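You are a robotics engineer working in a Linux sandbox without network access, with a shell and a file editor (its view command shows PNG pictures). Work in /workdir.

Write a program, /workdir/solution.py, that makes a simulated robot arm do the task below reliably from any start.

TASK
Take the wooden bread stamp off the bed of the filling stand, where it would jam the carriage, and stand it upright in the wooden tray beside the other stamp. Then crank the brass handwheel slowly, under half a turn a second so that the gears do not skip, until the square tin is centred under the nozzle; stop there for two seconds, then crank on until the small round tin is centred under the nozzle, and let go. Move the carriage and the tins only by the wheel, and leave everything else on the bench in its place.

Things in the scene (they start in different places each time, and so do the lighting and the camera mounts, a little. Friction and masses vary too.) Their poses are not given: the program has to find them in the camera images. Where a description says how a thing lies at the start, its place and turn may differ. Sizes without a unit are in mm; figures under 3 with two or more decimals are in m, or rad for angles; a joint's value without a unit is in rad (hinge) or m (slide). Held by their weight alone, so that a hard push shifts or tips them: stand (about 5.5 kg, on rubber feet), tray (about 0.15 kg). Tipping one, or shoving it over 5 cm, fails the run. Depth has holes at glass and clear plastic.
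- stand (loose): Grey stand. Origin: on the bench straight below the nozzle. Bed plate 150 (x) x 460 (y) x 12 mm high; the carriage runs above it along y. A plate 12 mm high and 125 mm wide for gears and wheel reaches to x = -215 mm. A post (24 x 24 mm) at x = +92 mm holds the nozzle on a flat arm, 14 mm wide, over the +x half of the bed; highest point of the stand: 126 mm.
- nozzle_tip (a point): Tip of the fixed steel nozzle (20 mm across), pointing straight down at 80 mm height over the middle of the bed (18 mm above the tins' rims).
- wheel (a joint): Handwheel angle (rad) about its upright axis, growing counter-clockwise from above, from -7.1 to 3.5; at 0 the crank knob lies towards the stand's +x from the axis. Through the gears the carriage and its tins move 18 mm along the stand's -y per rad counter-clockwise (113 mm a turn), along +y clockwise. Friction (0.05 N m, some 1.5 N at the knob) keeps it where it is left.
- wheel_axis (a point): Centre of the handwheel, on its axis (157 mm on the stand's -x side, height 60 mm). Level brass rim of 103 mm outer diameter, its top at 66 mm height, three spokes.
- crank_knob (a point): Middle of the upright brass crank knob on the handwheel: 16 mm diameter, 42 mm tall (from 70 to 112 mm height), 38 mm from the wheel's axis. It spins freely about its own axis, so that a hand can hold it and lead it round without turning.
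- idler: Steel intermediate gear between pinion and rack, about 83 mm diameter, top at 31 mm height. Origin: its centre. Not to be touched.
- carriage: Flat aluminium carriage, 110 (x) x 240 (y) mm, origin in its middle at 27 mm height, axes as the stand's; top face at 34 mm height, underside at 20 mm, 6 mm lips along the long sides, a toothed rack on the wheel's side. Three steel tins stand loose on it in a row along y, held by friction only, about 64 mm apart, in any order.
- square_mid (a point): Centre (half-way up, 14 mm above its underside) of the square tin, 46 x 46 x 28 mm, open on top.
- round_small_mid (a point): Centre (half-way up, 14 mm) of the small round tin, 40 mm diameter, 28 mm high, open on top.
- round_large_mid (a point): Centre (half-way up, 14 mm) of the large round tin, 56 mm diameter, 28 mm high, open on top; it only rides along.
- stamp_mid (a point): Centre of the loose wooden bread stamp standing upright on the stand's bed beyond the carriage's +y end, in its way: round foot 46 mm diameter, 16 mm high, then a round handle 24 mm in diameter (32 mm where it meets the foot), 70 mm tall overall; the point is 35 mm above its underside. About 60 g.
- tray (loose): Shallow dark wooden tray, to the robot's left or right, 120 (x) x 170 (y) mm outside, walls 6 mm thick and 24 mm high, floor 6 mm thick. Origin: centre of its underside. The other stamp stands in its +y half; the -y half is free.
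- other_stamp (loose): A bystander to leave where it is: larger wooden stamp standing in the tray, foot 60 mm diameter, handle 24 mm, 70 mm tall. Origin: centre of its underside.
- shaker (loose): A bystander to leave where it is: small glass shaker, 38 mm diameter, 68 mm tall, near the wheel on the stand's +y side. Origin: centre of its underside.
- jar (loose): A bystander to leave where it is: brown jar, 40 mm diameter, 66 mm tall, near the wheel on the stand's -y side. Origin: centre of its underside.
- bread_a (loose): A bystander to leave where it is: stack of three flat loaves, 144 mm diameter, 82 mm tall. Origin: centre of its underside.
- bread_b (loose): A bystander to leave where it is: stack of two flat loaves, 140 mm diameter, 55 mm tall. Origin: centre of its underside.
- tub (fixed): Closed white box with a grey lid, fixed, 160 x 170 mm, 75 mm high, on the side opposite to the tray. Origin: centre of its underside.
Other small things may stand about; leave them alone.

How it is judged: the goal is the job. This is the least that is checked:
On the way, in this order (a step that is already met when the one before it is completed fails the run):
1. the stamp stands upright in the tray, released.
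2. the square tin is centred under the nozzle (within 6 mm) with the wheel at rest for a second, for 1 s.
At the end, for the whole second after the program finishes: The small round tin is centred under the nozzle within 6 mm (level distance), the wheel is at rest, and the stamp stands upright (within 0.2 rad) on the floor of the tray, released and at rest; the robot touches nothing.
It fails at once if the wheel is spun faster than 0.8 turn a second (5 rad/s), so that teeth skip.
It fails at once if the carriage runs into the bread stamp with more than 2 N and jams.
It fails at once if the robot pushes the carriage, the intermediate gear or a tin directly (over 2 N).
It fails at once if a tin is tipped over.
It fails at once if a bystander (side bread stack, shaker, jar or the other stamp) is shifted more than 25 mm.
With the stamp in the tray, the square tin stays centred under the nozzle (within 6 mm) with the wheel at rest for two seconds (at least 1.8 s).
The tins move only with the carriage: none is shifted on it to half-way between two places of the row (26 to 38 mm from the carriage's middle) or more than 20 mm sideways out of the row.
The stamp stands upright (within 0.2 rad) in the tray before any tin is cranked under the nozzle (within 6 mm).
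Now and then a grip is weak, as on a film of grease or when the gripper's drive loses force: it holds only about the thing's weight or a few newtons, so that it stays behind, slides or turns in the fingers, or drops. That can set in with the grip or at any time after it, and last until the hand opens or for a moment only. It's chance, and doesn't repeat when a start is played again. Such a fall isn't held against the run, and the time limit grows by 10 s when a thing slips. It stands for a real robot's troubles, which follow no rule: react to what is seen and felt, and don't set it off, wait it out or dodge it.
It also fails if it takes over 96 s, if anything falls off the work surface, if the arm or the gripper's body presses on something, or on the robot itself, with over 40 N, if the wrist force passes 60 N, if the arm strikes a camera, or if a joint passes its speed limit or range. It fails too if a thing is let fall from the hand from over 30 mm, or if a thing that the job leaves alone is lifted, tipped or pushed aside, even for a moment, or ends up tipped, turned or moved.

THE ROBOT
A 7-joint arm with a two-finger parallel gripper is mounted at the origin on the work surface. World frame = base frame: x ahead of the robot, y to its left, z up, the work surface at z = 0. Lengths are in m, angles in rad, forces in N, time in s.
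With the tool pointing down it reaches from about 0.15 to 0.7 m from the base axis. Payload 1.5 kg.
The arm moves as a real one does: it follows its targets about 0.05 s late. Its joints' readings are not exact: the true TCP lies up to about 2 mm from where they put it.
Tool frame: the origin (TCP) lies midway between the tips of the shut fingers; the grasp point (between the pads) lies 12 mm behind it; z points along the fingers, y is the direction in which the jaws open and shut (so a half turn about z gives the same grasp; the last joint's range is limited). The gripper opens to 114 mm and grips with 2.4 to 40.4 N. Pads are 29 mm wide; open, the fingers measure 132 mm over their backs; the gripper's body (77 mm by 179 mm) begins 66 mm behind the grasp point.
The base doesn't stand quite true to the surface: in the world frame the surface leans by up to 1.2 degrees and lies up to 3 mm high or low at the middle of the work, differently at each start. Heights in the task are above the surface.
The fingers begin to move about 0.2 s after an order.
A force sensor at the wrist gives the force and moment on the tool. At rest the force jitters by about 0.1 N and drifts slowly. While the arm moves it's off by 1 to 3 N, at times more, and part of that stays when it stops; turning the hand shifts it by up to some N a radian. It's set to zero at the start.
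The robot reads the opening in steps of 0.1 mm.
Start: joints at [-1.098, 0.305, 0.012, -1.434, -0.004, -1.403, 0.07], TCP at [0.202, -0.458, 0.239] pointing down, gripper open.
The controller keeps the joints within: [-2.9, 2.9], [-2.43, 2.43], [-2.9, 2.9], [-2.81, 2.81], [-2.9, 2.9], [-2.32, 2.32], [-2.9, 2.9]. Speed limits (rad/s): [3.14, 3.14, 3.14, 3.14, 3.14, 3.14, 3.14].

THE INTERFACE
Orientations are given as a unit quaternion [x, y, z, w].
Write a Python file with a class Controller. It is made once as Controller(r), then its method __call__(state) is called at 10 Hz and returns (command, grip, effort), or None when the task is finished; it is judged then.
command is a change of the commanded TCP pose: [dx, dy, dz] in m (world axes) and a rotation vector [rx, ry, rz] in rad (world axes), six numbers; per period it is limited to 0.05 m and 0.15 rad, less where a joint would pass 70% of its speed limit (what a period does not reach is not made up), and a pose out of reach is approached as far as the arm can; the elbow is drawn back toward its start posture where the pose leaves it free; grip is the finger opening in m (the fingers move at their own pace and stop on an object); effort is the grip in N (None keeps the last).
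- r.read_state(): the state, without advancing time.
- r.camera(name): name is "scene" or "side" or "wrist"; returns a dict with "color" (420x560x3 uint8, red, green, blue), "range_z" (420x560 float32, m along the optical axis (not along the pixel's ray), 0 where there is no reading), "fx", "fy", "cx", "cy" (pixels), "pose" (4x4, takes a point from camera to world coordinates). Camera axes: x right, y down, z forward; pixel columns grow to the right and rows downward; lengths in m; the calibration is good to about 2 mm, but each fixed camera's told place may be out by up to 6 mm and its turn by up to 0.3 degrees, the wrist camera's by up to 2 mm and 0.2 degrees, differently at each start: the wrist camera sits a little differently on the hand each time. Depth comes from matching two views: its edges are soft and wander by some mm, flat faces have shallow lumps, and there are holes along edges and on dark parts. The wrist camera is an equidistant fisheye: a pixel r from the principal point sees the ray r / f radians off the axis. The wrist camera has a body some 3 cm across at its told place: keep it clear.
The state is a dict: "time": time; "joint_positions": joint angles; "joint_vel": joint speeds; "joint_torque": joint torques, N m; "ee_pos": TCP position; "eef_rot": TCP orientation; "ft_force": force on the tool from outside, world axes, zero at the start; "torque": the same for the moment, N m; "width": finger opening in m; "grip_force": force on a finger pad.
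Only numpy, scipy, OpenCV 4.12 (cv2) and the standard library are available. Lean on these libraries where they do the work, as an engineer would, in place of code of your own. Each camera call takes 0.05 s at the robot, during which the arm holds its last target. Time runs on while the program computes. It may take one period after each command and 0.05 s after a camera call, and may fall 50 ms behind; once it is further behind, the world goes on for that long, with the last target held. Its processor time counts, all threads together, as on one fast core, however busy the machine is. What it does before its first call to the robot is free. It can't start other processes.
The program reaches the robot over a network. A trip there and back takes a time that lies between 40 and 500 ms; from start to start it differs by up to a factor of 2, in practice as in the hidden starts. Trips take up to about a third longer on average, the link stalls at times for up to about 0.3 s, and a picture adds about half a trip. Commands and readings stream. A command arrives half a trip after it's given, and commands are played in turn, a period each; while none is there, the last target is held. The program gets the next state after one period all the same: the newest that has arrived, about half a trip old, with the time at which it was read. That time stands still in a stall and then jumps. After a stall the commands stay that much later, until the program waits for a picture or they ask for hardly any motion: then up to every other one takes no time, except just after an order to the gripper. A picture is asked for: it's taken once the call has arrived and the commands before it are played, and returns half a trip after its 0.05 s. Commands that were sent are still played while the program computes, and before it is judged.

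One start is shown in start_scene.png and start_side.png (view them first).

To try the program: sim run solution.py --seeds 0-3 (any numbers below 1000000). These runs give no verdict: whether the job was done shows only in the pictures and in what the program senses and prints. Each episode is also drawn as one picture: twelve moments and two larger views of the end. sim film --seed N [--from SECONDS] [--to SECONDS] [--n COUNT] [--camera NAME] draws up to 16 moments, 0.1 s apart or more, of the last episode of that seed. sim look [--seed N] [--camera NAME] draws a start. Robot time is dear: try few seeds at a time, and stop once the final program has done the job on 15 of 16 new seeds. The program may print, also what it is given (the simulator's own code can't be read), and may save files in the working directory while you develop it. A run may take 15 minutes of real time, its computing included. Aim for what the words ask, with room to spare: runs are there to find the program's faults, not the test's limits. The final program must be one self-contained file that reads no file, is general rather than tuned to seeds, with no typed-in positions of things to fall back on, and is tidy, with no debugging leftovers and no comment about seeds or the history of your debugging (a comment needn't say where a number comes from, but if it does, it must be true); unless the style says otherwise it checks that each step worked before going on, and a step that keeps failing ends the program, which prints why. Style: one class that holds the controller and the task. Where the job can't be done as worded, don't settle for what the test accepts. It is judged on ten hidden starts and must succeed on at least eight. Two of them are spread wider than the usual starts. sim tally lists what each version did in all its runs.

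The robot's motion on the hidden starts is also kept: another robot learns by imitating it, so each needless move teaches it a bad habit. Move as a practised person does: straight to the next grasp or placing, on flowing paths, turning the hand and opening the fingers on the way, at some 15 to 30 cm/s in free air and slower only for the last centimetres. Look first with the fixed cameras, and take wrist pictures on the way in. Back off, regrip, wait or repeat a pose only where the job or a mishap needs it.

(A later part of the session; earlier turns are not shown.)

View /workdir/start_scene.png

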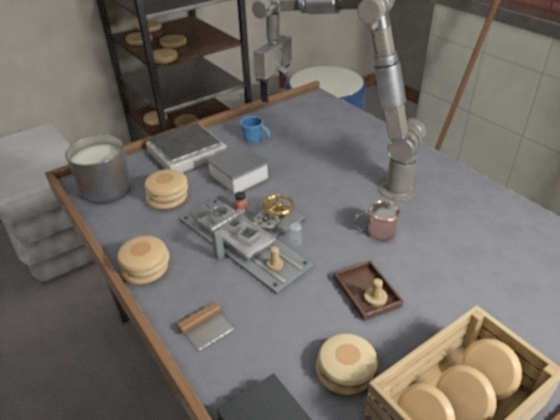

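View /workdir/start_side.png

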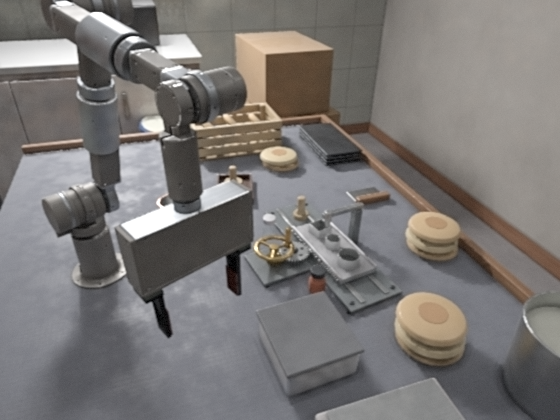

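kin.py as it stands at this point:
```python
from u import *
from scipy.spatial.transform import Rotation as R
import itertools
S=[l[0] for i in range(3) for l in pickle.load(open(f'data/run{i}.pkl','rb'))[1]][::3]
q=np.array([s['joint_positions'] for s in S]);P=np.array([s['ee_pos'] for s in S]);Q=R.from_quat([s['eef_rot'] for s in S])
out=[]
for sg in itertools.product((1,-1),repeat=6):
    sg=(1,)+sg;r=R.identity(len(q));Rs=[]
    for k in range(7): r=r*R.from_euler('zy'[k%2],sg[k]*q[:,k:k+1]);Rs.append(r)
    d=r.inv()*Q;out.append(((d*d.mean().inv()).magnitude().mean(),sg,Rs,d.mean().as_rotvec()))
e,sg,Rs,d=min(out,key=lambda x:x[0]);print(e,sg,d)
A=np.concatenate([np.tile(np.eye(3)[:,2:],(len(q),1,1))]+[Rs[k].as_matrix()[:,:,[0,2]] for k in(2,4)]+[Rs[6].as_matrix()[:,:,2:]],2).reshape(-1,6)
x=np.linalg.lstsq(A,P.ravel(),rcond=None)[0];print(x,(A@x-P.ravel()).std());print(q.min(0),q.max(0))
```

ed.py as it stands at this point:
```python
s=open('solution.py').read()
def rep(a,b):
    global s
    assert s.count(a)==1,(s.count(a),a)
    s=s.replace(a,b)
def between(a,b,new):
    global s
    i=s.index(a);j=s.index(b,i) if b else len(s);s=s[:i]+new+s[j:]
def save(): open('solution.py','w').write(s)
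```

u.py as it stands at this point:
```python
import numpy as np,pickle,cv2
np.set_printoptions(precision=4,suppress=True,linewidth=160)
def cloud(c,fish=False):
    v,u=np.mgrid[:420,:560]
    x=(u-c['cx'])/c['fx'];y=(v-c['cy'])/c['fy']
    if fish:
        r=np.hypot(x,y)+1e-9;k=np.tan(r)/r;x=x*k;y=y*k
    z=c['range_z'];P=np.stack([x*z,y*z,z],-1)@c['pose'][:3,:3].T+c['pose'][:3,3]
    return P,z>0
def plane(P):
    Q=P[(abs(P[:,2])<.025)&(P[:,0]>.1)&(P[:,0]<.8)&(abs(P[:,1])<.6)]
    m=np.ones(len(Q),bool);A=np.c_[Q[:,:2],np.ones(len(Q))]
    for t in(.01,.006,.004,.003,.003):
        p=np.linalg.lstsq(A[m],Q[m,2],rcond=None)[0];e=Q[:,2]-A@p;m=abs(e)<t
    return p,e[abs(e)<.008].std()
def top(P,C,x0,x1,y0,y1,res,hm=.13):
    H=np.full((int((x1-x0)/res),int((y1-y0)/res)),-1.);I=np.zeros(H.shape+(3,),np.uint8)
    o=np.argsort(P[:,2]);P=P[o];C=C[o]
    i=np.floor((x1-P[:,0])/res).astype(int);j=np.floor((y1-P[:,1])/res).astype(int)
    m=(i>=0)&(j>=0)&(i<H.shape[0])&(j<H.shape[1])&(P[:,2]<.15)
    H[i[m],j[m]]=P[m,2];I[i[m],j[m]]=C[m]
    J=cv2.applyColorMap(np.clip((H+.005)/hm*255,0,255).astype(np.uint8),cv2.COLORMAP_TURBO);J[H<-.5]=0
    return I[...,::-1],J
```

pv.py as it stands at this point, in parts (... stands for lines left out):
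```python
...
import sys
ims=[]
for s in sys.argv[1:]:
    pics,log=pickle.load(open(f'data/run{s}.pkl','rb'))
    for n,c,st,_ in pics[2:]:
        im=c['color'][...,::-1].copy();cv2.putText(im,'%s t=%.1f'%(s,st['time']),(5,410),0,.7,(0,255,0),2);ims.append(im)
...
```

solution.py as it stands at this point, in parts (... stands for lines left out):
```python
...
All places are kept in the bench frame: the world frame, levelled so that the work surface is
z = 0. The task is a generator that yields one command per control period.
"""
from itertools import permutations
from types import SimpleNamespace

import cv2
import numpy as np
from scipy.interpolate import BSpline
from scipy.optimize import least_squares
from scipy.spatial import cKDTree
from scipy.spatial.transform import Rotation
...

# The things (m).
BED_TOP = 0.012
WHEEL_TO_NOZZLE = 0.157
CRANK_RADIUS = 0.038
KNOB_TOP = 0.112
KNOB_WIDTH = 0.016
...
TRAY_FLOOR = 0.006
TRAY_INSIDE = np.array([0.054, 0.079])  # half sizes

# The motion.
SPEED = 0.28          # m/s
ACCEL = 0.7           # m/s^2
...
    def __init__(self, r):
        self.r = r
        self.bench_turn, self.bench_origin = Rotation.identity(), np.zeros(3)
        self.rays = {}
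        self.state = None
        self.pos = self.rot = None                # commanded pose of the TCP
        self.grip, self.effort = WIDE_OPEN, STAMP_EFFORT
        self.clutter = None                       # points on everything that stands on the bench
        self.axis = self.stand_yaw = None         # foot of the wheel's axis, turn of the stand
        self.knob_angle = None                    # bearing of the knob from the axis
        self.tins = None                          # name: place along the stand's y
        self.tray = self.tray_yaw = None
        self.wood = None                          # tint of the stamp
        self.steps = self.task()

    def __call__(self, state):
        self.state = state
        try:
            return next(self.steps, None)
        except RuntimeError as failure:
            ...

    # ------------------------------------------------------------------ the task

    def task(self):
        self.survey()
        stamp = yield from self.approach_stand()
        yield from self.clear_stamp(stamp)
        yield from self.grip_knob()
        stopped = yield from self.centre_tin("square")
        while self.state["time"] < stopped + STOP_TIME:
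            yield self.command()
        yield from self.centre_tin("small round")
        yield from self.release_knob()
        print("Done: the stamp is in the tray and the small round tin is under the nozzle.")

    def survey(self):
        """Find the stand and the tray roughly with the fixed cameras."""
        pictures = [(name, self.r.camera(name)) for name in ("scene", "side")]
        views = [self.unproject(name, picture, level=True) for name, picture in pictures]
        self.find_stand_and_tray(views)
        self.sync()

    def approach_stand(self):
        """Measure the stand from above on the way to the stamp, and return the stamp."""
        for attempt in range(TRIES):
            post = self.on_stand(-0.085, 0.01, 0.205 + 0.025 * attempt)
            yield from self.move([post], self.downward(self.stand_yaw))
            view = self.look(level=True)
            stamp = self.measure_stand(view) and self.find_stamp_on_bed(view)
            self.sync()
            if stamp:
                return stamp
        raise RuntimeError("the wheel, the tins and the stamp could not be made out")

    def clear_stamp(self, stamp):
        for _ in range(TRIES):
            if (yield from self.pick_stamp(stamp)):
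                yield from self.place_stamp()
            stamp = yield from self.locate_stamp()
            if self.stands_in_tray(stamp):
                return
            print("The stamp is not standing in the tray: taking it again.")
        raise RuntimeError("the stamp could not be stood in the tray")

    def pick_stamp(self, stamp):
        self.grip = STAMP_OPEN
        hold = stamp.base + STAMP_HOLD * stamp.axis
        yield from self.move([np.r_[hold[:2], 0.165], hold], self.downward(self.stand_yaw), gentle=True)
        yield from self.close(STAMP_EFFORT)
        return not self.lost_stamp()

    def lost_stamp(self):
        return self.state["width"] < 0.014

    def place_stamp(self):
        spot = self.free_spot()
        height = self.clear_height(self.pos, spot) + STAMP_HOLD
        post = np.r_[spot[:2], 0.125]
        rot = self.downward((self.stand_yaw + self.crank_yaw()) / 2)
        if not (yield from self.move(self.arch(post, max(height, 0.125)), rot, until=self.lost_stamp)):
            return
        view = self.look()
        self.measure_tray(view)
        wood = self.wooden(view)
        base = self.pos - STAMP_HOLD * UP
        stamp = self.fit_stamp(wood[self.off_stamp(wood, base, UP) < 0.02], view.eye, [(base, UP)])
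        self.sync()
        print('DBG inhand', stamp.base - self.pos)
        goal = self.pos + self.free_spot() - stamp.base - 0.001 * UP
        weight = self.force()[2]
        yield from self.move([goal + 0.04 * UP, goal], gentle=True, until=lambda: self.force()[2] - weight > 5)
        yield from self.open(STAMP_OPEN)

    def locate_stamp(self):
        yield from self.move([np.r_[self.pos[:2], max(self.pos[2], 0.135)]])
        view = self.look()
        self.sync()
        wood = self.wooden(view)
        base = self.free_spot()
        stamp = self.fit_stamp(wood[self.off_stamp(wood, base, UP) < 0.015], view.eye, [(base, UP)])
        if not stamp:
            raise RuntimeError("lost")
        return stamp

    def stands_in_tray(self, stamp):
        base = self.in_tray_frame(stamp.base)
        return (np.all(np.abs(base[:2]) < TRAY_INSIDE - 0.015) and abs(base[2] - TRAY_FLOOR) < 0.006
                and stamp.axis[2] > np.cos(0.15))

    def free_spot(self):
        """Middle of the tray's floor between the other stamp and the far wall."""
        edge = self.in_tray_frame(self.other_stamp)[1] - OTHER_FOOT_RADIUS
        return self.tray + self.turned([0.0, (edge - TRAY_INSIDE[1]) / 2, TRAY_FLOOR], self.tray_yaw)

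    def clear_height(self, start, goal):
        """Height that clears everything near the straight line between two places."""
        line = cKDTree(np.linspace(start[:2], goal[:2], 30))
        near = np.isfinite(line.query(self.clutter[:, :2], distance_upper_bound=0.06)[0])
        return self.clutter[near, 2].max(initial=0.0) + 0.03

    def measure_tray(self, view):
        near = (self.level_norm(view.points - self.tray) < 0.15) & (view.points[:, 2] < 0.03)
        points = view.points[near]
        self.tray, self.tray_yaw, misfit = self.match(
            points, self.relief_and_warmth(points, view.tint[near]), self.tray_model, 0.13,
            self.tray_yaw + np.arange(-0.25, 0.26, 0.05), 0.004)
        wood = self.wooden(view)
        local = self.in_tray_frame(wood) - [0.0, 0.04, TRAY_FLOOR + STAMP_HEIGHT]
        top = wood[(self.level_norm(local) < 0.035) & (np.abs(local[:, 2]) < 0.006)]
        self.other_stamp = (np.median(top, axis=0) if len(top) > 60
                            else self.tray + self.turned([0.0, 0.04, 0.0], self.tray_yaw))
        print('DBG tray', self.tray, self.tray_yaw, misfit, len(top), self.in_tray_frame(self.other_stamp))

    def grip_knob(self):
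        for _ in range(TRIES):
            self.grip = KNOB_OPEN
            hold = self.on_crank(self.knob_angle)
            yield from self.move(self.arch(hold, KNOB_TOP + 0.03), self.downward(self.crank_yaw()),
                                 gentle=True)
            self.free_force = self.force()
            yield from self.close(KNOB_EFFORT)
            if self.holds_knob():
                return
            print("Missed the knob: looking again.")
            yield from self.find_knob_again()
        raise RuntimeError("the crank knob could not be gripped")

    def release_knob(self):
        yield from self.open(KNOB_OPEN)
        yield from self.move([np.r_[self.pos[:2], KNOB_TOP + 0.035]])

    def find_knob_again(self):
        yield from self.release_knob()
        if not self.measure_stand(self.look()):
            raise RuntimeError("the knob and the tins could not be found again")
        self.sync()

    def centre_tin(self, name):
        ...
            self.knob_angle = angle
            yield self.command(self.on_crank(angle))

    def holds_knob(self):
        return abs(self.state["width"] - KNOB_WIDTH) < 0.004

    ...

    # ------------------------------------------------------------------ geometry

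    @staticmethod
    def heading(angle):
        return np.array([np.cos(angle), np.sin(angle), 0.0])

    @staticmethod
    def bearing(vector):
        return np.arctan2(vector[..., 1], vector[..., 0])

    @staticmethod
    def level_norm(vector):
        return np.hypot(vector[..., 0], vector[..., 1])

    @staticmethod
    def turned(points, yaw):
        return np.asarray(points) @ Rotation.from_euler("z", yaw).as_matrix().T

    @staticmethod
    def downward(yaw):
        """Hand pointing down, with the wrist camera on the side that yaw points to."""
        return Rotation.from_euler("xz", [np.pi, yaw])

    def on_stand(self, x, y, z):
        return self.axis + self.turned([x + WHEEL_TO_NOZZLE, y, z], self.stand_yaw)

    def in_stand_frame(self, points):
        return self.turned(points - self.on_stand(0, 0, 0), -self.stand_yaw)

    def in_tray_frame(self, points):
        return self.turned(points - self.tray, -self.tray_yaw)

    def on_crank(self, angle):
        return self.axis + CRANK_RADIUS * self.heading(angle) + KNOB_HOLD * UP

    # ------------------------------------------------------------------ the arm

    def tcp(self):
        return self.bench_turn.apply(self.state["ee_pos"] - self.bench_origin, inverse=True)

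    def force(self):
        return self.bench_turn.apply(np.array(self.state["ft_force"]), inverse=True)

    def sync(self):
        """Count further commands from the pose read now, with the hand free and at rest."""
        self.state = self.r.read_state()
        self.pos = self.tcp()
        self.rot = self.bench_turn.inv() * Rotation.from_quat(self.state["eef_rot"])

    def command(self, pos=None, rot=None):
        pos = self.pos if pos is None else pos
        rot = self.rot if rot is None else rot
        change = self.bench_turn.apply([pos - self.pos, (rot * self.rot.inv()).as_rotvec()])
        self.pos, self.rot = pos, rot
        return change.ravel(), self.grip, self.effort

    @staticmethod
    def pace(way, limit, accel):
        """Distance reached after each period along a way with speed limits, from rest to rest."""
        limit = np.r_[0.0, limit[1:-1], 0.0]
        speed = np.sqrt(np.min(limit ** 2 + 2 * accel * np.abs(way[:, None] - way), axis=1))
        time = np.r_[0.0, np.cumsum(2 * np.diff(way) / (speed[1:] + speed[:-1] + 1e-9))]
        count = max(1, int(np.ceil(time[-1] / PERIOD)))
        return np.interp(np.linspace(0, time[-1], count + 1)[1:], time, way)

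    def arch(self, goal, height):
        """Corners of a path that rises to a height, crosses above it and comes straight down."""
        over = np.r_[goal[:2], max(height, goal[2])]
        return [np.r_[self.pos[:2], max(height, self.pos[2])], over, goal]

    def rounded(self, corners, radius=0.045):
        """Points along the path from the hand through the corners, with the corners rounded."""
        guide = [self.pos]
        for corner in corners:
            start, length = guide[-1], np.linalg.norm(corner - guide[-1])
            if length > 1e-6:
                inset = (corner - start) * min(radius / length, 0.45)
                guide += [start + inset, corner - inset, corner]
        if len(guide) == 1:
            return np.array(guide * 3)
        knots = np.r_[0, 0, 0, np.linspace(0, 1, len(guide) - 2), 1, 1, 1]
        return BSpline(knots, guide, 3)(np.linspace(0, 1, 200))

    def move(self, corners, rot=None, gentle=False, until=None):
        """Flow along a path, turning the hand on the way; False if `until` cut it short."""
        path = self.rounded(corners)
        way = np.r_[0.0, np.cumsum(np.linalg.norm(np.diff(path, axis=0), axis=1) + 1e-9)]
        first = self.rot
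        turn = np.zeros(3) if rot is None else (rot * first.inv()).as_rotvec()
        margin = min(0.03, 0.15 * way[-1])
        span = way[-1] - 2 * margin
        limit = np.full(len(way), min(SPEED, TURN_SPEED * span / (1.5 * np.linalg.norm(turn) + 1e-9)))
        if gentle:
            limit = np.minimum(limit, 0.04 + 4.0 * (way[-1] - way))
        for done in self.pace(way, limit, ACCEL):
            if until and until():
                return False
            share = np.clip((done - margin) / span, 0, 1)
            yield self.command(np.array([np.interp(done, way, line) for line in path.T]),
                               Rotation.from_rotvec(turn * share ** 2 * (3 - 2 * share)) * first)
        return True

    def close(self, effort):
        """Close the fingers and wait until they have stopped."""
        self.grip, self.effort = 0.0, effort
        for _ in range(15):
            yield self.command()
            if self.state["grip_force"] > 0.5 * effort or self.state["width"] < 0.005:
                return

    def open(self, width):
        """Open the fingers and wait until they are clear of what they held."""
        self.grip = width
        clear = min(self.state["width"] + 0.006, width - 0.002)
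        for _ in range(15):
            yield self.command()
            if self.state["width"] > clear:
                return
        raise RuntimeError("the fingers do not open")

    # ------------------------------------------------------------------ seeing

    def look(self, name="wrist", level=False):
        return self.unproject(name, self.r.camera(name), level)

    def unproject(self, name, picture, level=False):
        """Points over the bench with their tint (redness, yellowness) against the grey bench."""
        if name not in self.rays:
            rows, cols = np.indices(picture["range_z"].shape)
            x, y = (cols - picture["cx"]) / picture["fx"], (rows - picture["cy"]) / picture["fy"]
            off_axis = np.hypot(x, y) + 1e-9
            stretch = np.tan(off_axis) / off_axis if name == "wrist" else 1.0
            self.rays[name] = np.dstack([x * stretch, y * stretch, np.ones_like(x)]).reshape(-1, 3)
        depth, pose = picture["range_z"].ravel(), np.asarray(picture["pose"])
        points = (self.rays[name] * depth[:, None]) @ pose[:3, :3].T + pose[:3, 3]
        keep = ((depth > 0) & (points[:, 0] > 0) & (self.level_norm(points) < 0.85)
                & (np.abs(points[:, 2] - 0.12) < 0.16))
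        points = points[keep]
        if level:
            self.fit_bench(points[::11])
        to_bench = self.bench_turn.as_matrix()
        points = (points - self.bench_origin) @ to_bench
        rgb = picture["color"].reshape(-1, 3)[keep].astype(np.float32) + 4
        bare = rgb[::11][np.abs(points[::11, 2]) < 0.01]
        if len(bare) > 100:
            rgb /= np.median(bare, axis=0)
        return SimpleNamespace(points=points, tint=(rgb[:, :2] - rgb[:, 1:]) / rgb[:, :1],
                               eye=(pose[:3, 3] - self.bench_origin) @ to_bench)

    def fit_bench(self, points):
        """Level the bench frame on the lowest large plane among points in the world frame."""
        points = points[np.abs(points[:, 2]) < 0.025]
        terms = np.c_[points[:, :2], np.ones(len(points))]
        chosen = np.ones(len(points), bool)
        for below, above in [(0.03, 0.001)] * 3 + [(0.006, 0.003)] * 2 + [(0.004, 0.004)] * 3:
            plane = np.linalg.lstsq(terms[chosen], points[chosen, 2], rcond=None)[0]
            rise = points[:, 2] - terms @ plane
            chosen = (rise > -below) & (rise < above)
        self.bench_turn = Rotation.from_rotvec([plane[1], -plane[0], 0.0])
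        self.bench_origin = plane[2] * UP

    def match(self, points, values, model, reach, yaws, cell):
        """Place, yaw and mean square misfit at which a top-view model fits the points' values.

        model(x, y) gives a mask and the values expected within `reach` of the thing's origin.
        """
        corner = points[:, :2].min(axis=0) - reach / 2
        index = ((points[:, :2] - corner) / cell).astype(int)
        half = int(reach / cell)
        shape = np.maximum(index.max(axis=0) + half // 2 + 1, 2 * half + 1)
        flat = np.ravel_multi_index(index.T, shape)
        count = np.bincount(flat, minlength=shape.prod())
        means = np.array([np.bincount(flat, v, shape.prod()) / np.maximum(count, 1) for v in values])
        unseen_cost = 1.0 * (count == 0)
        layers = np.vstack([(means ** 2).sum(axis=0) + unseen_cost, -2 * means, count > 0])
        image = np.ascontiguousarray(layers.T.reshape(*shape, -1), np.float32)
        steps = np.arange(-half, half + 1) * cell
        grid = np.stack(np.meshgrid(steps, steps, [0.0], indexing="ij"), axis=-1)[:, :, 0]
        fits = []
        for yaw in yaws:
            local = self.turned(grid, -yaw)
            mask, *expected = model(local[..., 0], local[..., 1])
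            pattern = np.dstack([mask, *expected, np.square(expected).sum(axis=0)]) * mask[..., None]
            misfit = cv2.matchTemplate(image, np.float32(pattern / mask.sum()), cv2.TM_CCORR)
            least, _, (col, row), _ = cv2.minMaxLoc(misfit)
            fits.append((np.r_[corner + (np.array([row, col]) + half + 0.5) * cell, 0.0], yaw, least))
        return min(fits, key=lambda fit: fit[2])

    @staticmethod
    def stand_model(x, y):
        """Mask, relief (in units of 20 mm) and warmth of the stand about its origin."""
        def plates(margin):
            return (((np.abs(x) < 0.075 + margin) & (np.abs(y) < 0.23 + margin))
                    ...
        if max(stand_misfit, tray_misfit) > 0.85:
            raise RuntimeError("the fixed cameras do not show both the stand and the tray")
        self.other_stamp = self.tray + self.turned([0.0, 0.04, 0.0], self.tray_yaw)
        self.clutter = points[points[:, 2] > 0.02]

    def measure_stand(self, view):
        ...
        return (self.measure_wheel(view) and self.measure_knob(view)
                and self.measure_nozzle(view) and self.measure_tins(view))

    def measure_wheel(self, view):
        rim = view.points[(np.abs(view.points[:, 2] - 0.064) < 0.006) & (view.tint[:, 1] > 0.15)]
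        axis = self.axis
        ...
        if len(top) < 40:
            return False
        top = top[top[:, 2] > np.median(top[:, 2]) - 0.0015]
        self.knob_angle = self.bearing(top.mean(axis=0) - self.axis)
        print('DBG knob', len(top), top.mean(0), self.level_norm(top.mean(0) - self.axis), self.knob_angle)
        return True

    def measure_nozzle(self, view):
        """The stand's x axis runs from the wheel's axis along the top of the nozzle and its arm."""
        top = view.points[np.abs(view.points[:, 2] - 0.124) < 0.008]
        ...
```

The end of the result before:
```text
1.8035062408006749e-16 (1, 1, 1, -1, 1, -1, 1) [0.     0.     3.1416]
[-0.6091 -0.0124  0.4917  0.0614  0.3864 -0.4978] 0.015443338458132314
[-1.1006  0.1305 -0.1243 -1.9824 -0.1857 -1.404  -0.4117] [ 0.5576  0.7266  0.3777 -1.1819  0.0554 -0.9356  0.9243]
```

```bash
cd /workdir; cat >> kin.py <<'E'
A=np.concatenate([Rs[k].as_matrix() for k in(0,2,4)]+[Rs[6].as_matrix()[:,:,2:]],2).reshape(-1,10)
x=np.linalg.lstsq(A,P.ravel(),rcond=None)[0];print(x,(A@x-P.ravel()).std())
A=np.concatenate([Rs[k].as_matrix() for k in(0,2,4)]+[Rs[6].as_matrix()[:,:,2:]]+[Rs[k].as_matrix()[:,:,:1] for k in(1,3,5)],2).reshape(-1,13)
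x=np.linalg.lstsq(A,P.ravel(),rcond=None)[0];print(x,(A@x-P.ravel()).std())
E
python3 kin.py | tail -2
```

```text
[ 0.      0.0577  0.202   0.     -0.0562  0.4384 -0.     -0.0347  0.3718  0.3193] 1.5138455448703652e-16
[-0.      0.0577  0.202   0.     -0.0562  0.4384 -0.     -0.0347  0.3718  0.3193  0.      0.     -0.    ] 3.5705793455194096e-16
```

```bash
cd /workdir; python3 - <<'E'
from ed import *
rep("from itertools import permutations","from itertools import permutations, product")
rep("from scipy.optimize","from scipy.ndimage import gaussian_filter1d, map_coordinates, maximum_filter1d\nfrom scipy.optimize")
rep("WHEEL_TO_NOZZLE = 0.157\n","NOZZLE_TOP = 0.126\nWHEEL_TO_NOZZLE = 0.157\n")
between("# The motion.","class Controller",'''# The robot: where its commands count from, and its hand as boxes (centre, half size) in the
# tool frame: the gripper's body, the wrist camera, the wrist.
HOME = np.array([0.202, -0.458, 0.239])
HAND = [([0.0, 0.0, -0.125], [0.039, 0.09, 0.048]),
        ([0.066, 0.0, -0.165], [0.025, 0.025, 0.025]),
        ([0.0, 0.0, -0.27], [0.05, 0.05, 0.1])]

# The motion.
SPEED = 0.28          # m/s
ACCEL = 0.7           # m/s^2
TURN_SPEED = 1.0      # rad/s of the hand
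CRANK_SPEED = 2.0     # rad/s of the wheel: a third of a turn a second
CRANK_ACCEL = 4.0     # rad/s^2
STOP_TIME = 2.2       # s under the nozzle
HOVER = 0.15          # finger tips clear of the whole stand
STAMP_HOLD = 0.034    # finger tips above the stamp's underside
KNOB_HOLD = 0.082     # finger tips above the bench
WIDE_OPEN, OPEN = 0.114, 0.048
STAMP_EFFORT, KNOB_EFFORT = 30.0, 15.0
CENTRED = 0.003       # m between tin and nozzle


''')
between("        self.rays = {}","        self.steps =",'''        self.rays = {}
        self.hand_in_eye = None                   # pose of the TCP in the wrist camera's frame
        self.state = None
        self.pos = self.rot = None                # commanded pose of the TCP
        self.grip, self.effort = WIDE_OPEN, STAMP_EFFORT
        self.free_force = None                    # force reading just before the knob was gripped
        self.clutter = None                       # points on everything that stands on the bench
        self.first_wood = None                    # warm-coloured points as they were at the start
        self.axis = self.stand_yaw = None         # foot of the wheel's axis, turn of the stand
        self.knob_angle = None                    # bearing of the knob from the axis
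        self.give = np.zeros(3)                   # shift of the hand's circle that eases the knob
        self.tins = None                          # name: place along the stand's y
        self.tray = self.tray_yaw = self.other_stamp = None
        self.wood = None                          # tint of the stamp
''')
between("    def task(self):","    def stands_in_tray",'''    def task(self):
        self.survey()
        stamp = yield from self.approach_stand()
        yield from self.clear_stamp(stamp)
        yield from self.grip_knob()
        stopped = yield from self.centre_tin("square")
        while self.state["time"] < stopped + STOP_TIME:
            yield self.command()
        for attempt in range(TRIES):
            if attempt:
                yield from self.grip_knob()
            yield from self.centre_tin("small round")
            yield from self.release_knob("small round")
            if abs(self.tins["small round"]) < 1.5 * CENTRED:
                print(f"Done: let go with the tin {1000 * self.tins['small round']:+.1f} mm off.")
                return
        raise RuntimeError("the small round tin does not stay under the nozzle")

    def survey(self):
        """Find the stand and the tray roughly with the fixed cameras."""
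        pos, rot = np.array(self.state["ee_pos"]), Rotation.from_quat(self.state["eef_rot"])
        self.pos = HOME.copy() if np.linalg.norm(pos - HOME) < 0.007 else pos
        self.rot = rot
        hand = np.vstack([np.c_[rot.as_matrix(), pos], [0, 0, 0, 1]])
        self.hand_in_eye = np.linalg.solve(self.r.camera("wrist")["pose"], hand)
        self.find_stand_and_tray([self.look(name, level=True) for name in ("scene", "side")])

    def approach_stand(self):
        """Measure the stand from above on the way to the stamp, and return the stamp."""
        for attempt in range(TRIES):
            post = self.on_stand(-0.085, 0.0, 0.205 + 0.02 * attempt)
            yield from self.move([post], self.downward(self.stand_yaw))
            view = self.look(level=True)
            stamp = (self.measure_wheel(view) and self.measure_knob(view) and self.measure_arm(view)
                     and self.find_tins(view) and self.find_stamp_on_bed(view))
            if stamp:
                return stamp
        raise RuntimeError("the wheel, the tins and the stamp could not be made out")

    # ------------------------------------------------------------------ the stamp

    def clear_stamp(self, stamp):
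        for _ in range(TRIES):
            expected = self.middle(stamp)
            if (yield from self.pick_stamp(stamp)):
                expected = yield from self.place_stamp(stamp)
            stamp = yield from self.locate_stamp(expected)
            if self.stands_in_tray(stamp):
                return
            print("The stamp is not standing in the tray: taking it again.")
        raise RuntimeError("the stamp could not be stood in the tray")

    def pick_stamp(self, stamp):
        """Grip the stamp by its handle; False if it is not between the fingers."""
        hold, rot = self.best_pose(self.stamp_grasps(stamp), stamp.surroundings, self.rot)
        self.grip = OPEN
        back = rot.apply([0.0, 0.0, -0.04])
        over = np.r_[hold[:2] + back[:2], min(self.pos[2], HOVER + 0.015)]
        if (yield from self.move([over, hold + back, hold], rot, gentle=True, until=self.bumps(10))):
            yield from self.close(STAMP_EFFORT)
        return self.holds_stamp()

    def stamp_grasps(self, stamp):
        """Hand poses on the handle: along it if the stamp stands, slanting if it has fallen."""
        if stamp.axis[2] > np.cos(0.6):
            lean = self.righting(stamp.axis).inv()
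            return [(stamp.base + STAMP_HOLD * stamp.axis, lean * self.downward(self.stand_yaw + turn))
                    for turn in np.linspace(-1.8, 1.8, 13)]
        grasps = []
        for flip, slant in product((0.0, np.pi), (0.5, 0.65, 0.8)):
            rot = Rotation.from_euler("yz", [slant, self.bearing(stamp.axis)]) * self.downward(flip)
            handle = stamp.base + 0.055 * stamp.axis
            room = HANDLE_RADIUS - 0.0145 * np.sin(slant)  # keeps the pads' corners off the ground
            grasps.append((handle + rot.apply([0.0, 0.0, room / np.cos(slant)]), rot))
        return grasps

    def holds_stamp(self):
        return 0.016 < self.state["width"] < 0.036

    def place_stamp(self, stamp):
        """Carry the stamp to the tray and let go; return where its middle should now be."""
        held = self.in_hand(stamp, self.pos, self.rot)
        halfway = self.downward((self.stand_yaw + self.crank_yaw()) / 2)
        around = self.clutter[self.level_norm(self.clutter - self.free_spot()) > 0.05]
        goal, rot = self.best_pose(self.stamp_placings(held, halfway), around, halfway)
        post = goal + 0.095 * UP
        height = max(self.clear_height(self.pos, post) + np.linalg.norm(held.base), self.pos[2] + 0.05)
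        if not (yield from self.move(self.arch(post, height), rot, until=lambda: not self.holds_stamp())):
            print("The stamp slipped out of the fingers.")
            return self.tcp()

        view = self.look()
        if not self.holds_stamp():
            return self.tcp()
        self.measure_tray(view)
        base, axis = view.pos + view.rot.apply(held.base), view.rot.apply(held.axis)
        wood = self.wooden(view)
        guesses = [(view.pos + swing.apply(base - view.pos), swing.apply(axis))
                   for swing in Rotation.from_rotvec(np.outer([0, -0.7, 0.7], view.rot.apply([0, 1, 0])))]
        seen = self.fit_stamp(view, wood[np.linalg.norm(wood - view.pos, axis=1) < 0.065], guesses)
        if seen:
            held = self.in_hand(seen, view.pos, view.rot)
            print('DBG inhand', held)
        goal, rot = self.best_pose(self.stamp_placings(held, rot), around, rot)
        yield from self.move([goal + 0.05 * UP, goal], rot, gentle=True, until=self.bumps(5))
        yield from self.open()
        return self.free_spot()

    def stamp_placings(self, held, rot):
        """Hand poses, turned about the vertical from rot, that stand the stamp on the free spot."""
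        upright = self.righting(rot.apply(held.axis)) * rot
        turns = Rotation.from_rotvec(np.outer(np.linspace(-np.pi, np.pi, 17), UP)) * upright
        return [(self.free_spot() - turn.apply(held.base), turn) for turn in turns]

    def locate_stamp(self, expected):
        """Look for the stamp from above the expected place, until it is seen there at rest."""
        self.grip = OPEN
        for _ in range(2 * TRIES):
            height = max(HOVER, self.clear_height(self.pos, expected))
            post = np.r_[expected[:2], height]
            if self.level_norm(post - self.pos) < 0.015:
                post[:2] = self.pos[:2]
            yield from self.move(self.arch(post, height), self.downward(self.hand_yaw(self.rot)))
            stamp = self.find_stamp(self.look())
            if not stamp:
                expected = self.search_bench(expected)
            elif self.stands_in_tray(stamp) or self.level_norm(self.middle(stamp) - expected) < 0.005:
                return stamp
            else:
                expected = self.middle(stamp)
        raise RuntimeError("the stamp cannot be found at rest")

''')
rep('''        return self.clutter[near, 2].max(initial=0.0) + 0.03

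''','''        return self.clutter[near, 2].max(initial=0.0) + 0.03

    def best_pose(self, poses, obstacles, wanted):
        """The hand pose that is clear of the obstacles, easy on the arm and turned most as wanted."""
        obstacles = obstacles[self.level_norm(obstacles - poses[0][0]) < 0.3]
        obstacles = obstacles[::len(obstacles) // 4000 + 1]
        fingers = [([0.0, side * (OPEN / 2 + 0.005), -0.04], [0.015, 0.005, 0.04]) for side in (-1, 1)]

        def cost(pose):
            pos, rot = pose
            local = (obstacles - pos) @ rot.as_matrix()
            gaps = np.min([(np.abs(local - centre) - half).max(axis=1) for centre, half in HAND + fingers],
                          axis=0)
            crowding = np.maximum(0.012 - np.sort(gaps)[:10], 0).sum()
            outward = self.bearing(pos)
            twist = abs(self.wrapped(self.hand_yaw(rot) - outward))
            lean = rot.apply(UP) @ self.heading(outward)
            stretch = self.level_norm(pos - 0.32 * rot.apply(UP))
            return (60 * crowding + (rot * wanted.inv()).magnitude() + 10 * max(twist - 1.9, 0)
                    + 5 * max(lean - 0.2, 0) + 100 * max(stretch - 0.74, 0))

        print('DBG pose', np.round([cost(p) for p in poses],1))
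        return min(poses, key=cost)

''')
i=s.index("    def measure_tray");j=s.index("    def grip_knob")
between("    def measure_tray","    def holds_knob",'''    # ------------------------------------------------------------------ the wheel

    def grip_knob(self):
        for _ in range(TRIES):
            self.grip, self.give = OPEN, np.zeros(3)
            path = self.arch(self.on_crank(self.knob_angle), HOVER)
            if (yield from self.move(path, self.downward(self.crank_yaw()), gentle=True, until=self.bumps(10))):
                self.free_force = self.force()
                yield from self.close(KNOB_EFFORT)
                if self.holds_knob():
                    return
            print("Missed the knob: looking again.")
            yield from self.release_knob()
        raise RuntimeError("the crank knob could not be gripped")

    def release_knob(self, tin=None):
        """Let go, lift the hand and see where the knob, and the named tin, have been left."""
        yield from self.open()
        for post in (np.r_[self.tcp()[:2], HOVER], self.axis + 0.18 * UP, self.on_stand(-0.19, 0, 0.2)):
            yield from self.move([post])
            view = self.look()
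            if self.measure_knob(view):
                if tin:
                    self.check_tin(view, tin)
                return
        raise RuntimeError("the crank knob is not in sight")

    def centre_tin(self, name):
        """Crank until the tin is seen under the nozzle; return the time at which it was."""
        for _ in range(2 * TRIES):
            yield from self.crank(self.tins[name] / TRAVEL_PER_RAD)
            if self.holds_knob() and self.check_tin(self.look(), name):
                print(f"The {name} tin is {1000 * self.tins[name]:+.1f} mm from the nozzle.")
                if abs(self.tins[name]) < CENTRED:
                    return self.state["time"]
            else:
                print(f"Lost hold of the knob or sight of the {name} tin: gripping again.")
                yield from self.release_knob(name)
                yield from self.grip_knob()
        raise RuntimeError(f"the {name} tin could not be centred")

    def crank(self, turn):
        """Lead the knob round and let it come to rest; the hand gives way to force along the spoke."""
        start = self.knob_angle
        way = np.linspace(0, abs(turn), 100)
        for done in np.r_[self.pace(way, np.full(len(way), CRANK_SPEED), CRANK_ACCEL), [way[-1]] * 2]:
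            if not self.holds_knob():
                return
            strain = self.force() - self.free_force
            if self.level_norm(strain) > 25:
                yield from self.open()
                return
            spoke = self.heading(self.bearing(self.tcp() - self.axis))
            self.give += spoke * 5e-5 * (strain @ spoke - np.clip(strain @ spoke, -1.0, 1.0))
            self.turn_wheel_to(start + np.sign(turn) * done)
            yield self.command(self.on_crank(self.knob_angle))

    def turn_wheel_to(self, angle):
        """Note a new bearing of the knob, and the travel of the tins that goes with it."""
        if self.tins:
            travel = TRAVEL_PER_RAD * self.wrapped(angle - self.knob_angle)
            self.tins = {name: y - travel for name, y in self.tins.items()}
        self.knob_angle = angle

''')
rep('''    @staticmethod
    def level_norm''','''    @staticmethod
    def wrapped(angle):
        return (angle + np.pi) % (2 * np.pi) - np.pi

    @staticmethod
    def level_norm''')
rep('''    def on_stand(''','''    def hand_yaw(self, rot):
        return self.bearing(rot.apply([0, 1, 0])) + np.pi / 2

    @staticmethod
    def righting(axis):
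        """Least turn that stands an axis upright; none for a lean within the measuring noise."""
        return Rotation.identity() if axis[2] > np.cos(0.08) else Rotation.align_vectors([UP], [axis])[0]

    @staticmethod
    def middle(stamp):
        return stamp.base + STAMP_HEIGHT / 2 * stamp.axis

    @staticmethod
    def in_hand(stamp, pos, rot):
        return SimpleNamespace(base=rot.inv().apply(stamp.base - pos), axis=rot.inv().apply(stamp.axis))

    def on_stand(''')
rep("return self.axis + CRANK_RADIUS *","return self.axis + self.give + CRANK_RADIUS *")
between("    def sync(self)","    def command",'''    def bumps(self, limit):
        """A test for whether the hand has since come down on something with `limit` newtons."""
        before = self.force()[2]
        return lambda: self.force()[2] - before > limit

''')
rep("radius=0.045","radius=0.07")
rep('''        if gentle:
            limit = np.minimum(limit, 0.04 + 4.0''','''        bend = np.linalg.norm(np.gradient(np.gradient(path, way, axis=0), way, axis=0), axis=1)
        limit = np.minimum(limit, np.sqrt(ACCEL / np.clip(gaussian_filter1d(bend, 3), 1, 100)))
        if gentle:
            limit = np.minimum(limit, 0.03 + 4.0''')
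rep('''        margin = min(0.03''','''        if way[-1] < 0.001:
            return True
        margin = min(0.03''')
between("        for _ in range(15):\n            yield self.command()\n            if self.state[\"grip_force\"]","    def fit_bench",'''        for _ in range(15):
            yield self.command()
            if self.state["grip_force"] > 0.5 * effort or self.state["width"] < 0.005:
                return

    def open(self):
        """Open the fingers and wait until they are clear of what they held."""
        self.grip = OPEN
        for _ in range(25):
            if self.state["width"] > 0.029 and self.state["grip_force"] < 1:
                return
            yield self.command()
        raise RuntimeError("the fingers do not open")

    # ------------------------------------------------------------------ pictures

    def look(self, name="wrist", level=False):
        """Take a picture; with `level`, the bench frame is fitted to it anew."""
        picture = self.r.camera(name)
        self.state = self.r.read_state()
        view = self.unproject(name, picture, level)
        if name == "wrist":
            view.pos = view.eye + view.axes @ self.hand_in_eye[:3, 3]
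            view.rot = Rotation.from_matrix(view.axes @ self.hand_in_eye[:3, :3])
            print('DBG look %.1f'%self.state['time'], view.pos - self.pos, (view.rot * self.rot.inv()).magnitude())
            if np.linalg.norm(view.pos - self.pos) > 0.015 or (view.rot * self.rot.inv()).magnitude() > 0.08:
                self.pos, self.rot = view.pos, view.rot  # a command was not reached
        return view

    def unproject(self, name, picture, level=False):
        """Points over the bench with their tint (redness, yellowness) against the grey bench."""
        if name not in self.rays:
            rows, cols = np.indices(picture["range_z"].shape)
            x, y = (cols - picture["cx"]) / picture["fx"], (rows - picture["cy"]) / picture["fy"]
            off_axis = np.hypot(x, y) + 1e-9
            stretch = np.tan(off_axis) / off_axis if name == "wrist" else 1.0
            self.rays[name] = np.dstack([x * stretch, y * stretch, np.ones_like(x)]).reshape(-1, 3)
        depth, pose = picture["range_z"].ravel(), np.asarray(picture["pose"])
        points = (self.rays[name] * depth[:, None]) @ pose[:3, :3].T + pose[:3, 3]
        keep = ((depth > 0) & (points[:, 0] > 0) & (self.level_norm(points) < 0.9)
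                & (np.abs(points[:, 2] - 0.12) < 0.16))
        points = points[keep]
        if level:
            self.fit_bench(points[::11])
        to_bench = self.bench_turn.as_matrix()
        points = (points - self.bench_origin) @ to_bench
        rgb = picture["color"].reshape(-1, 3)[keep].astype(np.float32) + 4
        bare = rgb[::11][np.abs(points[::11, 2]) < 0.004]
        if len(bare) > 100:
            rgb /= np.median(bare, axis=0)
        return SimpleNamespace(picture=picture, points=points, tint=(rgb[:, :2] - rgb[:, 1:]) / rgb[:, :1],
                               eye=(pose[:3, 3] - self.bench_origin) @ to_bench,
                               axes=to_bench.T @ pose[:3, :3])

''')
rep('''        self.bench_turn = Rotation.from_rotvec([plane[1], -plane[0], 0.0])
        self.bench_origin = plane[2] * UP
''','''        turn, origin = Rotation.from_rotvec([plane[1], -plane[0], 0.0]), plane[2] * UP
        self.pos = turn.inv().apply(self.bench_turn.apply(self.pos) + self.bench_origin - origin)
        self.rot = turn.inv() * self.bench_turn * self.rot
        self.bench_turn, self.bench_origin = turn, origin
''')
between("        self.clutter = points[","    def measure_wheel",'''        self.clutter = points[points[:, 2] > 0.015]
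        self.first_wood = points[tint[:, 1] > 0.1]

    def measure_tray(self, view):
        """Refine the places of the tray and the other stamp, as far as the view shows them."""
        near = (self.level_norm(view.points - self.tray) < 0.15) & (view.points[:, 2] < 0.03)
        if near.sum() < 2000:
            return
        points = view.points[near]
        tray, yaw, misfit = self.match(points, self.relief_and_warmth(points, view.tint[near]),
                                       self.tray_model, 0.13, self.tray_yaw + np.arange(-0.25, 0.26, 0.05), 0.004)
        if misfit < 0.65 and self.level_norm(tray - self.tray) < 0.035:
            self.tray, self.tray_yaw = tray, yaw
        local = self.in_tray_frame(view.points) - [0.0, 0.04, TRAY_FLOOR + STAMP_HEIGHT]
        top = view.points[(self.level_norm(local) < 0.04) & (np.abs(local[:, 2]) < 0.005)]
        if len(top) > 150:
            self.other_stamp = np.median(top, axis=0)
        print('DBG tray', tray, yaw, misfit, len(top), self.in_tray_frame(self.other_stamp))

    # ------------------------------------------------------------------ seeing the stand

''')
rep("self.knob_angle = self.bearing(top.mean(axis=0) - self.axis)","self.turn_wheel_to(self.bearing(top.mean(axis=0) - self.axis))")
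rep("def measure_nozzle","def measure_arm")
between("    @staticmethod\n    def off_tin_wall",None,'''    @staticmethod
    def outline(square, half_width, turn=0.0):
        """Points round a square or a circle about the origin, and their normals."""
        angles = (np.arange(64) + 0.5) * np.pi / 32
        facing = np.round(angles / (np.pi / 2)) * np.pi / 2 if square else angles
        radii = half_width / np.cos(angles - facing)
        return (radii[:, None] * np.c_[np.cos(angles + turn), np.sin(angles + turn)],
                np.c_[np.cos(facing + turn), np.sin(facing + turn)])

    def rim_cover(self, view, places):
        """For each tin, the share of its rim that the depth picture shows at each place in the row."""
        cell, corner = 0.001, np.array([-0.05, -0.25])
        rims = self.in_stand_frame(view.points[np.abs(view.points[:, 2] - 0.059) < 0.009])
        counts = np.histogram2d(*rims[:, :2].T, bins=(100, 500), range=np.c_[corner, -corner])[0]
        distance = cell * cv2.distanceTransform(np.uint8(counts == 0), cv2.DIST_L2, 3)
        nearness = np.exp(-(distance / 0.002) ** 2)
        centres = np.stack(np.meshgrid(np.arange(-0.008, 0.009, 0.002), places, indexing="ij"), axis=-1)

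        def cover(name, turn):
            wall = self.outline(name == "square", TIN_HALF_WIDTH[name] - 0.001, turn)[0]
            index = ((centres[:, :, None] + wall - corner) / cell).astype(int)
            return nearness[index[..., 0], index[..., 1].clip(0, 499)].mean(axis=2).max(axis=0)

        return {name: np.max([cover(name, turn) for turn in (np.arange(-0.75, 0.8, 0.125) if name == "square" else [0])],
                             axis=0) for name in TIN_HALF_WIDTH}

    def find_tins(self, view):
        """Tell the three tins apart and measure each from the nozzle."""
        step = 0.002
        places = np.arange(-0.2, 0.2, step)
        cover = self.rim_cover(view, places)
        pitch, slack = round(TIN_PITCH / step), round(0.025 / step)
        nearby = {name: maximum_filter1d(cover[name], 2 * slack + 1) for name in cover}
        rows = {(a, b, c): np.roll(nearby[a], pitch) + cover[b] + np.roll(nearby[c], -pitch)
                for a, b, c in permutations(cover)}
        order = max(rows, key=lambda order: rows[order].max())
        print('DBG order', order, np.sort([s.max() for s in rows.values()]))
        middle = places[np.argmax(rows[order])]
        nozzle = self.trace_nozzle(view)
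        tins = {}
        for slot, name in enumerate(order, -1):
            within = cover[name] * (np.abs(places - middle - slot * TIN_PITCH) <= slack * step)
            if within.max() < 0.4:
                return False
            tins[name] = self.trace_tin(view, name, places[np.argmax(within)]) - nozzle
        self.tins = tins
        return True

    def check_tin(self, view, name):
        """Measure a tin from the nozzle again and shift the whole row to suit; False if unseen."""
        places = self.tins[name] + np.arange(-0.03, 0.03, 0.001)
        cover = self.rim_cover(view, places)[name]
        print('DBG check', name, 'predicted %.4f cover %.2f'%(self.tins[name], cover.max()))
        if cover.max() < 0.5:
            return False
        shift = self.trace_tin(view, name, places[np.argmax(cover)]) - self.trace_nozzle(view) - self.tins[name]
        self.tins = {other: y + shift for other, y in self.tins.items()}
        return True

    def trace_tin(self, view, name, guess):
        turns = np.arange(-0.78, 0.78, 0.06) if name == "square" else [0.0]
        outlines = [self.outline(name == "square", TIN_HALF_WIDTH[name] - 0.001, turn) for turn in turns]
        return self.trace(view, outlines, guess, TIN_RIM)

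    def trace_nozzle(self, view):
        return self.trace(view, [self.outline(False, 0.009)], 0.0, NOZZLE_TOP)

    def trace(self, view, outlines, guess, height):
        """The stand's y, near a guess, where one of the level outlines lies on the colour edges.

        Colour edges are crisp where depth edges wander. The guess stands if the outline is
        mostly out of the picture.
        """
        cell, half, search = 0.0005, 90, 12
        steps = np.arange(-half, half + 1) * cell
        plane = np.stack(np.meshgrid(steps, steps, [0.0], indexing="ij"), axis=-1)[:, :, 0]
        rays = (self.on_stand(0, guess, height) + self.turned(plane, self.stand_yaw) - view.eye) @ view.axes
        shrink = np.arctan2(self.level_norm(rays), rays[..., 2]) / (self.level_norm(rays) + 1e-9)
        picture = view.picture
        pixels = [rays[..., 1] * shrink * picture["fy"] + picture["cy"],
                  rays[..., 0] * shrink * picture["fx"] + picture["cx"]]
        grey = map_coordinates(np.float32(picture["color"][..., 1]), pixels, order=1, cval=np.nan)
        slope = np.dstack(np.gradient(grey))
        shifts = np.array(list(product(range(-search, search + 1), repeat=2)))
        fits = []
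        for points, normals in outlines:
            index = shifts[:, None] + np.round(points / cell).astype(int) + half
            edge = np.sqrt(np.abs(np.einsum("spk,pk->sp", slope[index[..., 0], index[..., 1]], normals)))
            score = np.nan_to_num(edge, nan=np.nanmean(edge) if np.isfinite(edge).any() else 0.0).mean(axis=1)
            score = cv2.GaussianBlur(score.reshape(2 * search + 1, -1), (0, 0), 1.2).ravel()
            best = np.argmax(score)
            fits.append((score[best], shifts[best, 1] * cell, np.isfinite(edge[best]).mean(), shifts[best, 0] * cell))
        print('DBG trace %.3f guess %.4f'%(height, guess), np.array(max(fits)))
        _, shift, in_sight, _ = max(fits)
        return guess + shift if in_sight > 0.4 else guess

    # ------------------------------------------------------------------ seeing the stamp

    def find_stamp_on_bed(self, view):
        """The stamp at its starting place; its tint is noted so that it is known again."""
        warm = view.tint[:, 1] > 0.07
        points, tint = view.points[warm], view.tint[warm]
        local = self.in_stand_frame(points)
        on_bed = np.all(np.abs(local - [0.0, 0.16, 0.055]) < [0.07, 0.08, 0.037], axis=1)
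        top = points[on_bed & (local[:, 2] > BED_TOP + STAMP_HEIGHT - 0.01)]
        if len(top) < 30:
            return None
        base = np.r_[np.median(top[:, :2], axis=0), BED_TOP]
        own = on_bed & (self.level_norm(points - base) < 0.035)
        self.wood = np.median(tint[own], axis=0)
        self.first_wood = self.first_wood[self.level_norm(self.first_wood - base) > 0.06]
        return self.fit_stamp(view, points[own], [(base, UP)])

    def wooden(self, view):
        """Points with the stamp's tint; highlights lose their redness first."""
        redness, yellowness = (view.tint - self.wood).T
        return view.points[(np.abs(yellowness) < 0.07) & (redness - yellowness < 0.06)]

    def find_stamp(self, view):
        """The stamp, standing or fallen, among the wooden things in a wrist view, or None."""
        wood = self.wooden(view)
        wood = wood[(wood[:, 2] < 0.14) & (self.level_norm(wood - self.other_stamp) > OTHER_FOOT_RADIUS + 0.004)]
        if len(wood) < 150:
            return None
        cells = ((wood[:, :2] - wood[:, :2].min(axis=0)) / 0.004).astype(int)
        counts = np.zeros(cells.max(axis=0) + 1, int)
        np.add.at(counts, tuple(cells.T), 1)
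        labels = cv2.connectedComponents(cv2.dilate(np.uint8(counts > 7), None))[1][tuple(cells.T)]
        blobs = [wood[labels == label] for label in np.flatnonzero(np.bincount(labels) > 300) if label]
        for blob in sorted(blobs, key=lambda blob: self.level_norm(blob.mean(axis=0) - view.pos))[:4]:
            centre, top = blob.mean(axis=0), np.percentile(blob[:, 2], 97)
            if np.percentile(self.level_norm(blob - centre), 90) > 0.05:
                continue
            stamp = self.fit_stamp(view, blob, [(np.r_[centre[:2], top - STAMP_HEIGHT], UP)])
            if not (stamp and self.stands_in_tray(stamp)):
                axes = [self.heading(angle) - 0.2 * UP for angle in np.arange(8) * np.pi / 4]
                guesses = [(np.r_[centre[:2], top - FOOT_RADIUS] - 0.027 * axis, axis) for axis in axes]
                stamp = self.fit_stamp(view, blob, guesses + ([(stamp.base, stamp.axis)] if stamp else []))
            if stamp and self.level_norm(self.middle(stamp) - self.other_stamp) > 0.025:
                return stamp
        return None

    def search_bench(self, last_guess):
        """Where the fixed cameras now show wood that was not there at the start."""
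        wood = np.vstack([self.wooden(self.look(name)) for name in ("scene", "side")])
        wood = wood[(wood[:, 2] < 0.13) & (self.level_norm(wood) < 0.75)]
        wood = wood[cKDTree(self.first_wood).query(wood)[0] > 0.015]
        if len(wood) > 20:
            crowd = cKDTree(wood).query_ball_point(wood, 0.03, return_length=True)
            if crowd.max() > 20:
                return wood[np.argmax(crowd)]
        return last_guess - 0.05 * self.heading(self.hand_yaw(self.rot))  # what the hand hides

    @staticmethod
    def off_stamp(points, base, axis):
        """Signed distance of points from the surface of the stamp."""
        height = (points - base) @ axis
        radius = np.linalg.norm(points - base - height[:, None] * axis, axis=1)
        parts = []
        for part_radius, top in ((FOOT_RADIUS, FOOT_HEIGHT), (HANDLE_RADIUS, STAMP_HEIGHT)):
            side, end = radius - part_radius + 0.001, np.abs(height - top / 2) - top / 2
            parts.append(np.hypot(np.maximum(side, 0), np.maximum(end, 0))
                         + np.minimum(np.maximum(side, end), 0))
        return np.minimum(*parts)

    def fit_stamp(self, view, points, guesses):
        """The stamp (centre of its underside, axis, points round it) that fits best, or None."""
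        if len(points) < 150:
            return None
        points = points[::len(points) // 400 + 1]

        def misfit(pose):
            length = np.linalg.norm(pose[3:])
            return np.r_[self.off_stamp(points, pose[:3], pose[3:] / length), length - 0.03]

        fit = min((least_squares(misfit, np.r_[base, 0.03 * axis], loss="cauchy", f_scale=0.002,
                                 x_scale=0.01, max_nfev=30) for base, axis in guesses),
                  key=lambda fit: fit.cost)
        base, axis = fit.x[:3], fit.x[3:] / np.linalg.norm(fit.x[3:])
        print('DBG stamp fit', base, axis, np.mean(np.abs(fit.fun) < 0.003))
        if np.mean(np.abs(fit.fun) < 0.003) < 0.6:
            return None
        others = view.points[::5]
        others = others[(np.abs(others[:, 2] - 0.07) < 0.062) & (self.off_stamp(others, base, axis) > 0.01)]
        return SimpleNamespace(base=base, axis=axis, surroundings=others)
''')
save()
E
sed -i '/def sync/,+2d' tail.py
cat > v4.py <<'E'
from u import *
from solution import *
import time
for s in range(3):
    pics,log=pickle.load(open(f'data/run{s}.pkl','rb'))
    for k in range(2,len(pics)):
        c=Controller(None);c.__dict__.update(pics[max(k,3)][3]);v=c.unproject('wrist',pics[k][1]);v.pos=c.pos;t=time.process_time();print('--',s,k)
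        if k==2: c.find_tins(v);print(c.tins)
        if k==3: c.measure_tray(v)
        if k==4: c.find_stamp(v)
        if k>4: n=min(c.tins,key=lambda n:abs(c.tins[n]));c.check_tin(v,n);print(c.tins[n])
        print('t',time.process_time()-t)
E
OMP_NUM_THREADS=1 python3 v4.py
```

```text
-- 0 2
DBG order ('small round', 'square', 'large round') [1.4564 1.7712 1.7857 1.7939 1.9384 2.5193]
DBG trace 0.126 guess 0.0000 [3.8881 0.     1.     0.    ]
DBG trace 0.062 guess -0.1140 [ 3.6182 -0.0005  1.      0.0005]
DBG trace 0.062 guess -0.0280 [ 3.6434 -0.001   1.      0.0015]
DBG trace 0.062 guess 0.0360 [ 3.9544 -0.0025  1.     -0.0015]
{'small round': np.float64(-0.11449999999999994), 'square': np.float64(-0.02899999999999986), 'large round': np.float64(0.033500000000000196)}
t 0.08579051700000001
-- 0 3
DBG tray [ 0.3426 -0.3602  0.    ] -0.10000000000000087 0.4455909729003906 632 [-0.0016  0.0357  0.0764]
t 0.04249935299999996
-- 0 4
DBG stamp fit [ 0.34   -0.3955  0.0067] [-0.0117  0.0069  0.9999] 0.9732620320855615
t 0.01525911499999999
-- 0 5
DBG check square predicted 0.0000 cover 0.90
DBG trace 0.062 guess 0.0030 [3.3449 0.002  1.     0.0025]
DBG trace 0.126 guess 0.0000 [3.4645 0.0025 0.2969 0.001 ]
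0.005000000000000032
t 0.05345661899999998
-- 0 6
DBG check square predicted 0.0000 cover 0.91
DBG trace 0.062 guess 0.0020 [3.3337 0.003  1.     0.003 ]
DBG trace 0.126 guess 0.0000 [3.3924 0.002  0.25   0.0015]
0.0050000000000000305
t 0.05328058899999999
-- 0 7
DBG check square predicted -0.0000 cover 0.90
DBG trace 0.062 guess -0.0010 [3.2924 0.002  1.     0.003 ]
DBG trace 0.126 guess 0.0000 [3.7048 0.002  0.5312 0.0015]
-0.0009999999999999744
t 0.05502989899999999
-- 0 8
DBG check small round predicted -0.0000 cover 0.95
DBG trace 0.062 guess -0.0080 [3.6542 0.0005 1.     0.0005]
DBG trace 0.126 guess 0.0000 [4.1872 0.0025 1.     0.    ]
-0.010000000000000005
t 0.022409351999999938
-- 0 9
DBG check small round predicted -0.0000 cover 0.90
DBG trace 0.062 guess 0.0010 [3.7422 0.001  1.     0.0005]
DBG trace 0.126 guess 0.0000 [4.1284 0.003  1.     0.    ]
-0.0009999999999999757
t 0.020599102000000147
-- 1 2
DBG order ('small round', 'large round', 'square') [1.5663 1.6795 1.7323 1.854  1.9909 2.4187]
DBG trace 0.126 guess 0.0000 [ 3.9542  0.      1.     -0.0005]
DBG trace 0.062 guess -0.0920 [ 3.4433  0.0005  1.     -0.0015]
DBG trace 0.062 guess -0.0300 [ 3.5574  0.0015  1.     -0.0025]
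DBG trace 0.062 guess 0.0300 [ 4.2522 -0.001   1.     -0.001 ]
{'small round': np.float64(-0.09149999999999991), 'large round': np.float64(-0.02849999999999986), 'square': np.float64(0.029000000000000192)}
t 0.09243700500000007
-- 1 3
DBG tray [ 0.3809 -0.298   0.    ] 0.14999999999999897 0.43871188163757324 554 [-0.0091  0.0373  0.0752]
t 0.0424411640000002
-- 1 4
DBG stamp fit [ 0.384  -0.3344  0.0055] [-0.0154 -0.0016  0.9999] 0.9476584022038568
t 0.013645495000000007
-- 1 5
DBG check square predicted 0.0000 cover 0.86
DBG trace 0.062 guess 0.0000 [ 4.6976 -0.0005  0.9688  0.0015]
DBG trace 0.126 guess 0.0000 [3.7151 0.     0.8125 0.0015]
-0.0004999999999999666
t 0.054283179000000015
-- 1 6
DBG check small round predicted 0.0000 cover 0.85
DBG trace 0.062 guess 0.0010 [ 3.9709 -0.0005  1.      0.003 ]
DBG trace 0.126 guess 0.0000 [4.5477 0.001  1.     0.0025]
-0.0004999999999999655
t 0.019948582000000048
-- 2 2
DBG order ('square', 'small round', 'large round') [1.695  1.7707 1.9045 2.014  2.1058 2.5854]
DBG trace 0.126 guess 0.0000 [3.8067 0.     1.     0.    ]
DBG trace 0.062 guess -0.1000 [3.9359 0.001  1.     0.    ]
DBG trace 0.062 guess -0.0320 [ 3.5916  0.0005  1.     -0.001 ]
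DBG trace 0.062 guess 0.0320 [ 3.7372 -0.002   1.      0.    ]
{'square': np.float64(-0.09899999999999992), 'small round': np.float64(-0.03149999999999986), 'large round': np.float64(0.030000000000000193)}
t 0.08055044899999997
-- 2 3
DBG tray [0.4669 0.3527 0.    ] 0.2499999999999989 0.45327162742614746 756 [0.0142 0.0411 0.0765]
t 0.038046505000000064
-- 2 4
DBG stamp fit [0.4747 0.3189 0.0068] [-0.0007 -0.0026  1.    ] 0.9487870619946092
t 0.013777565000000047
```

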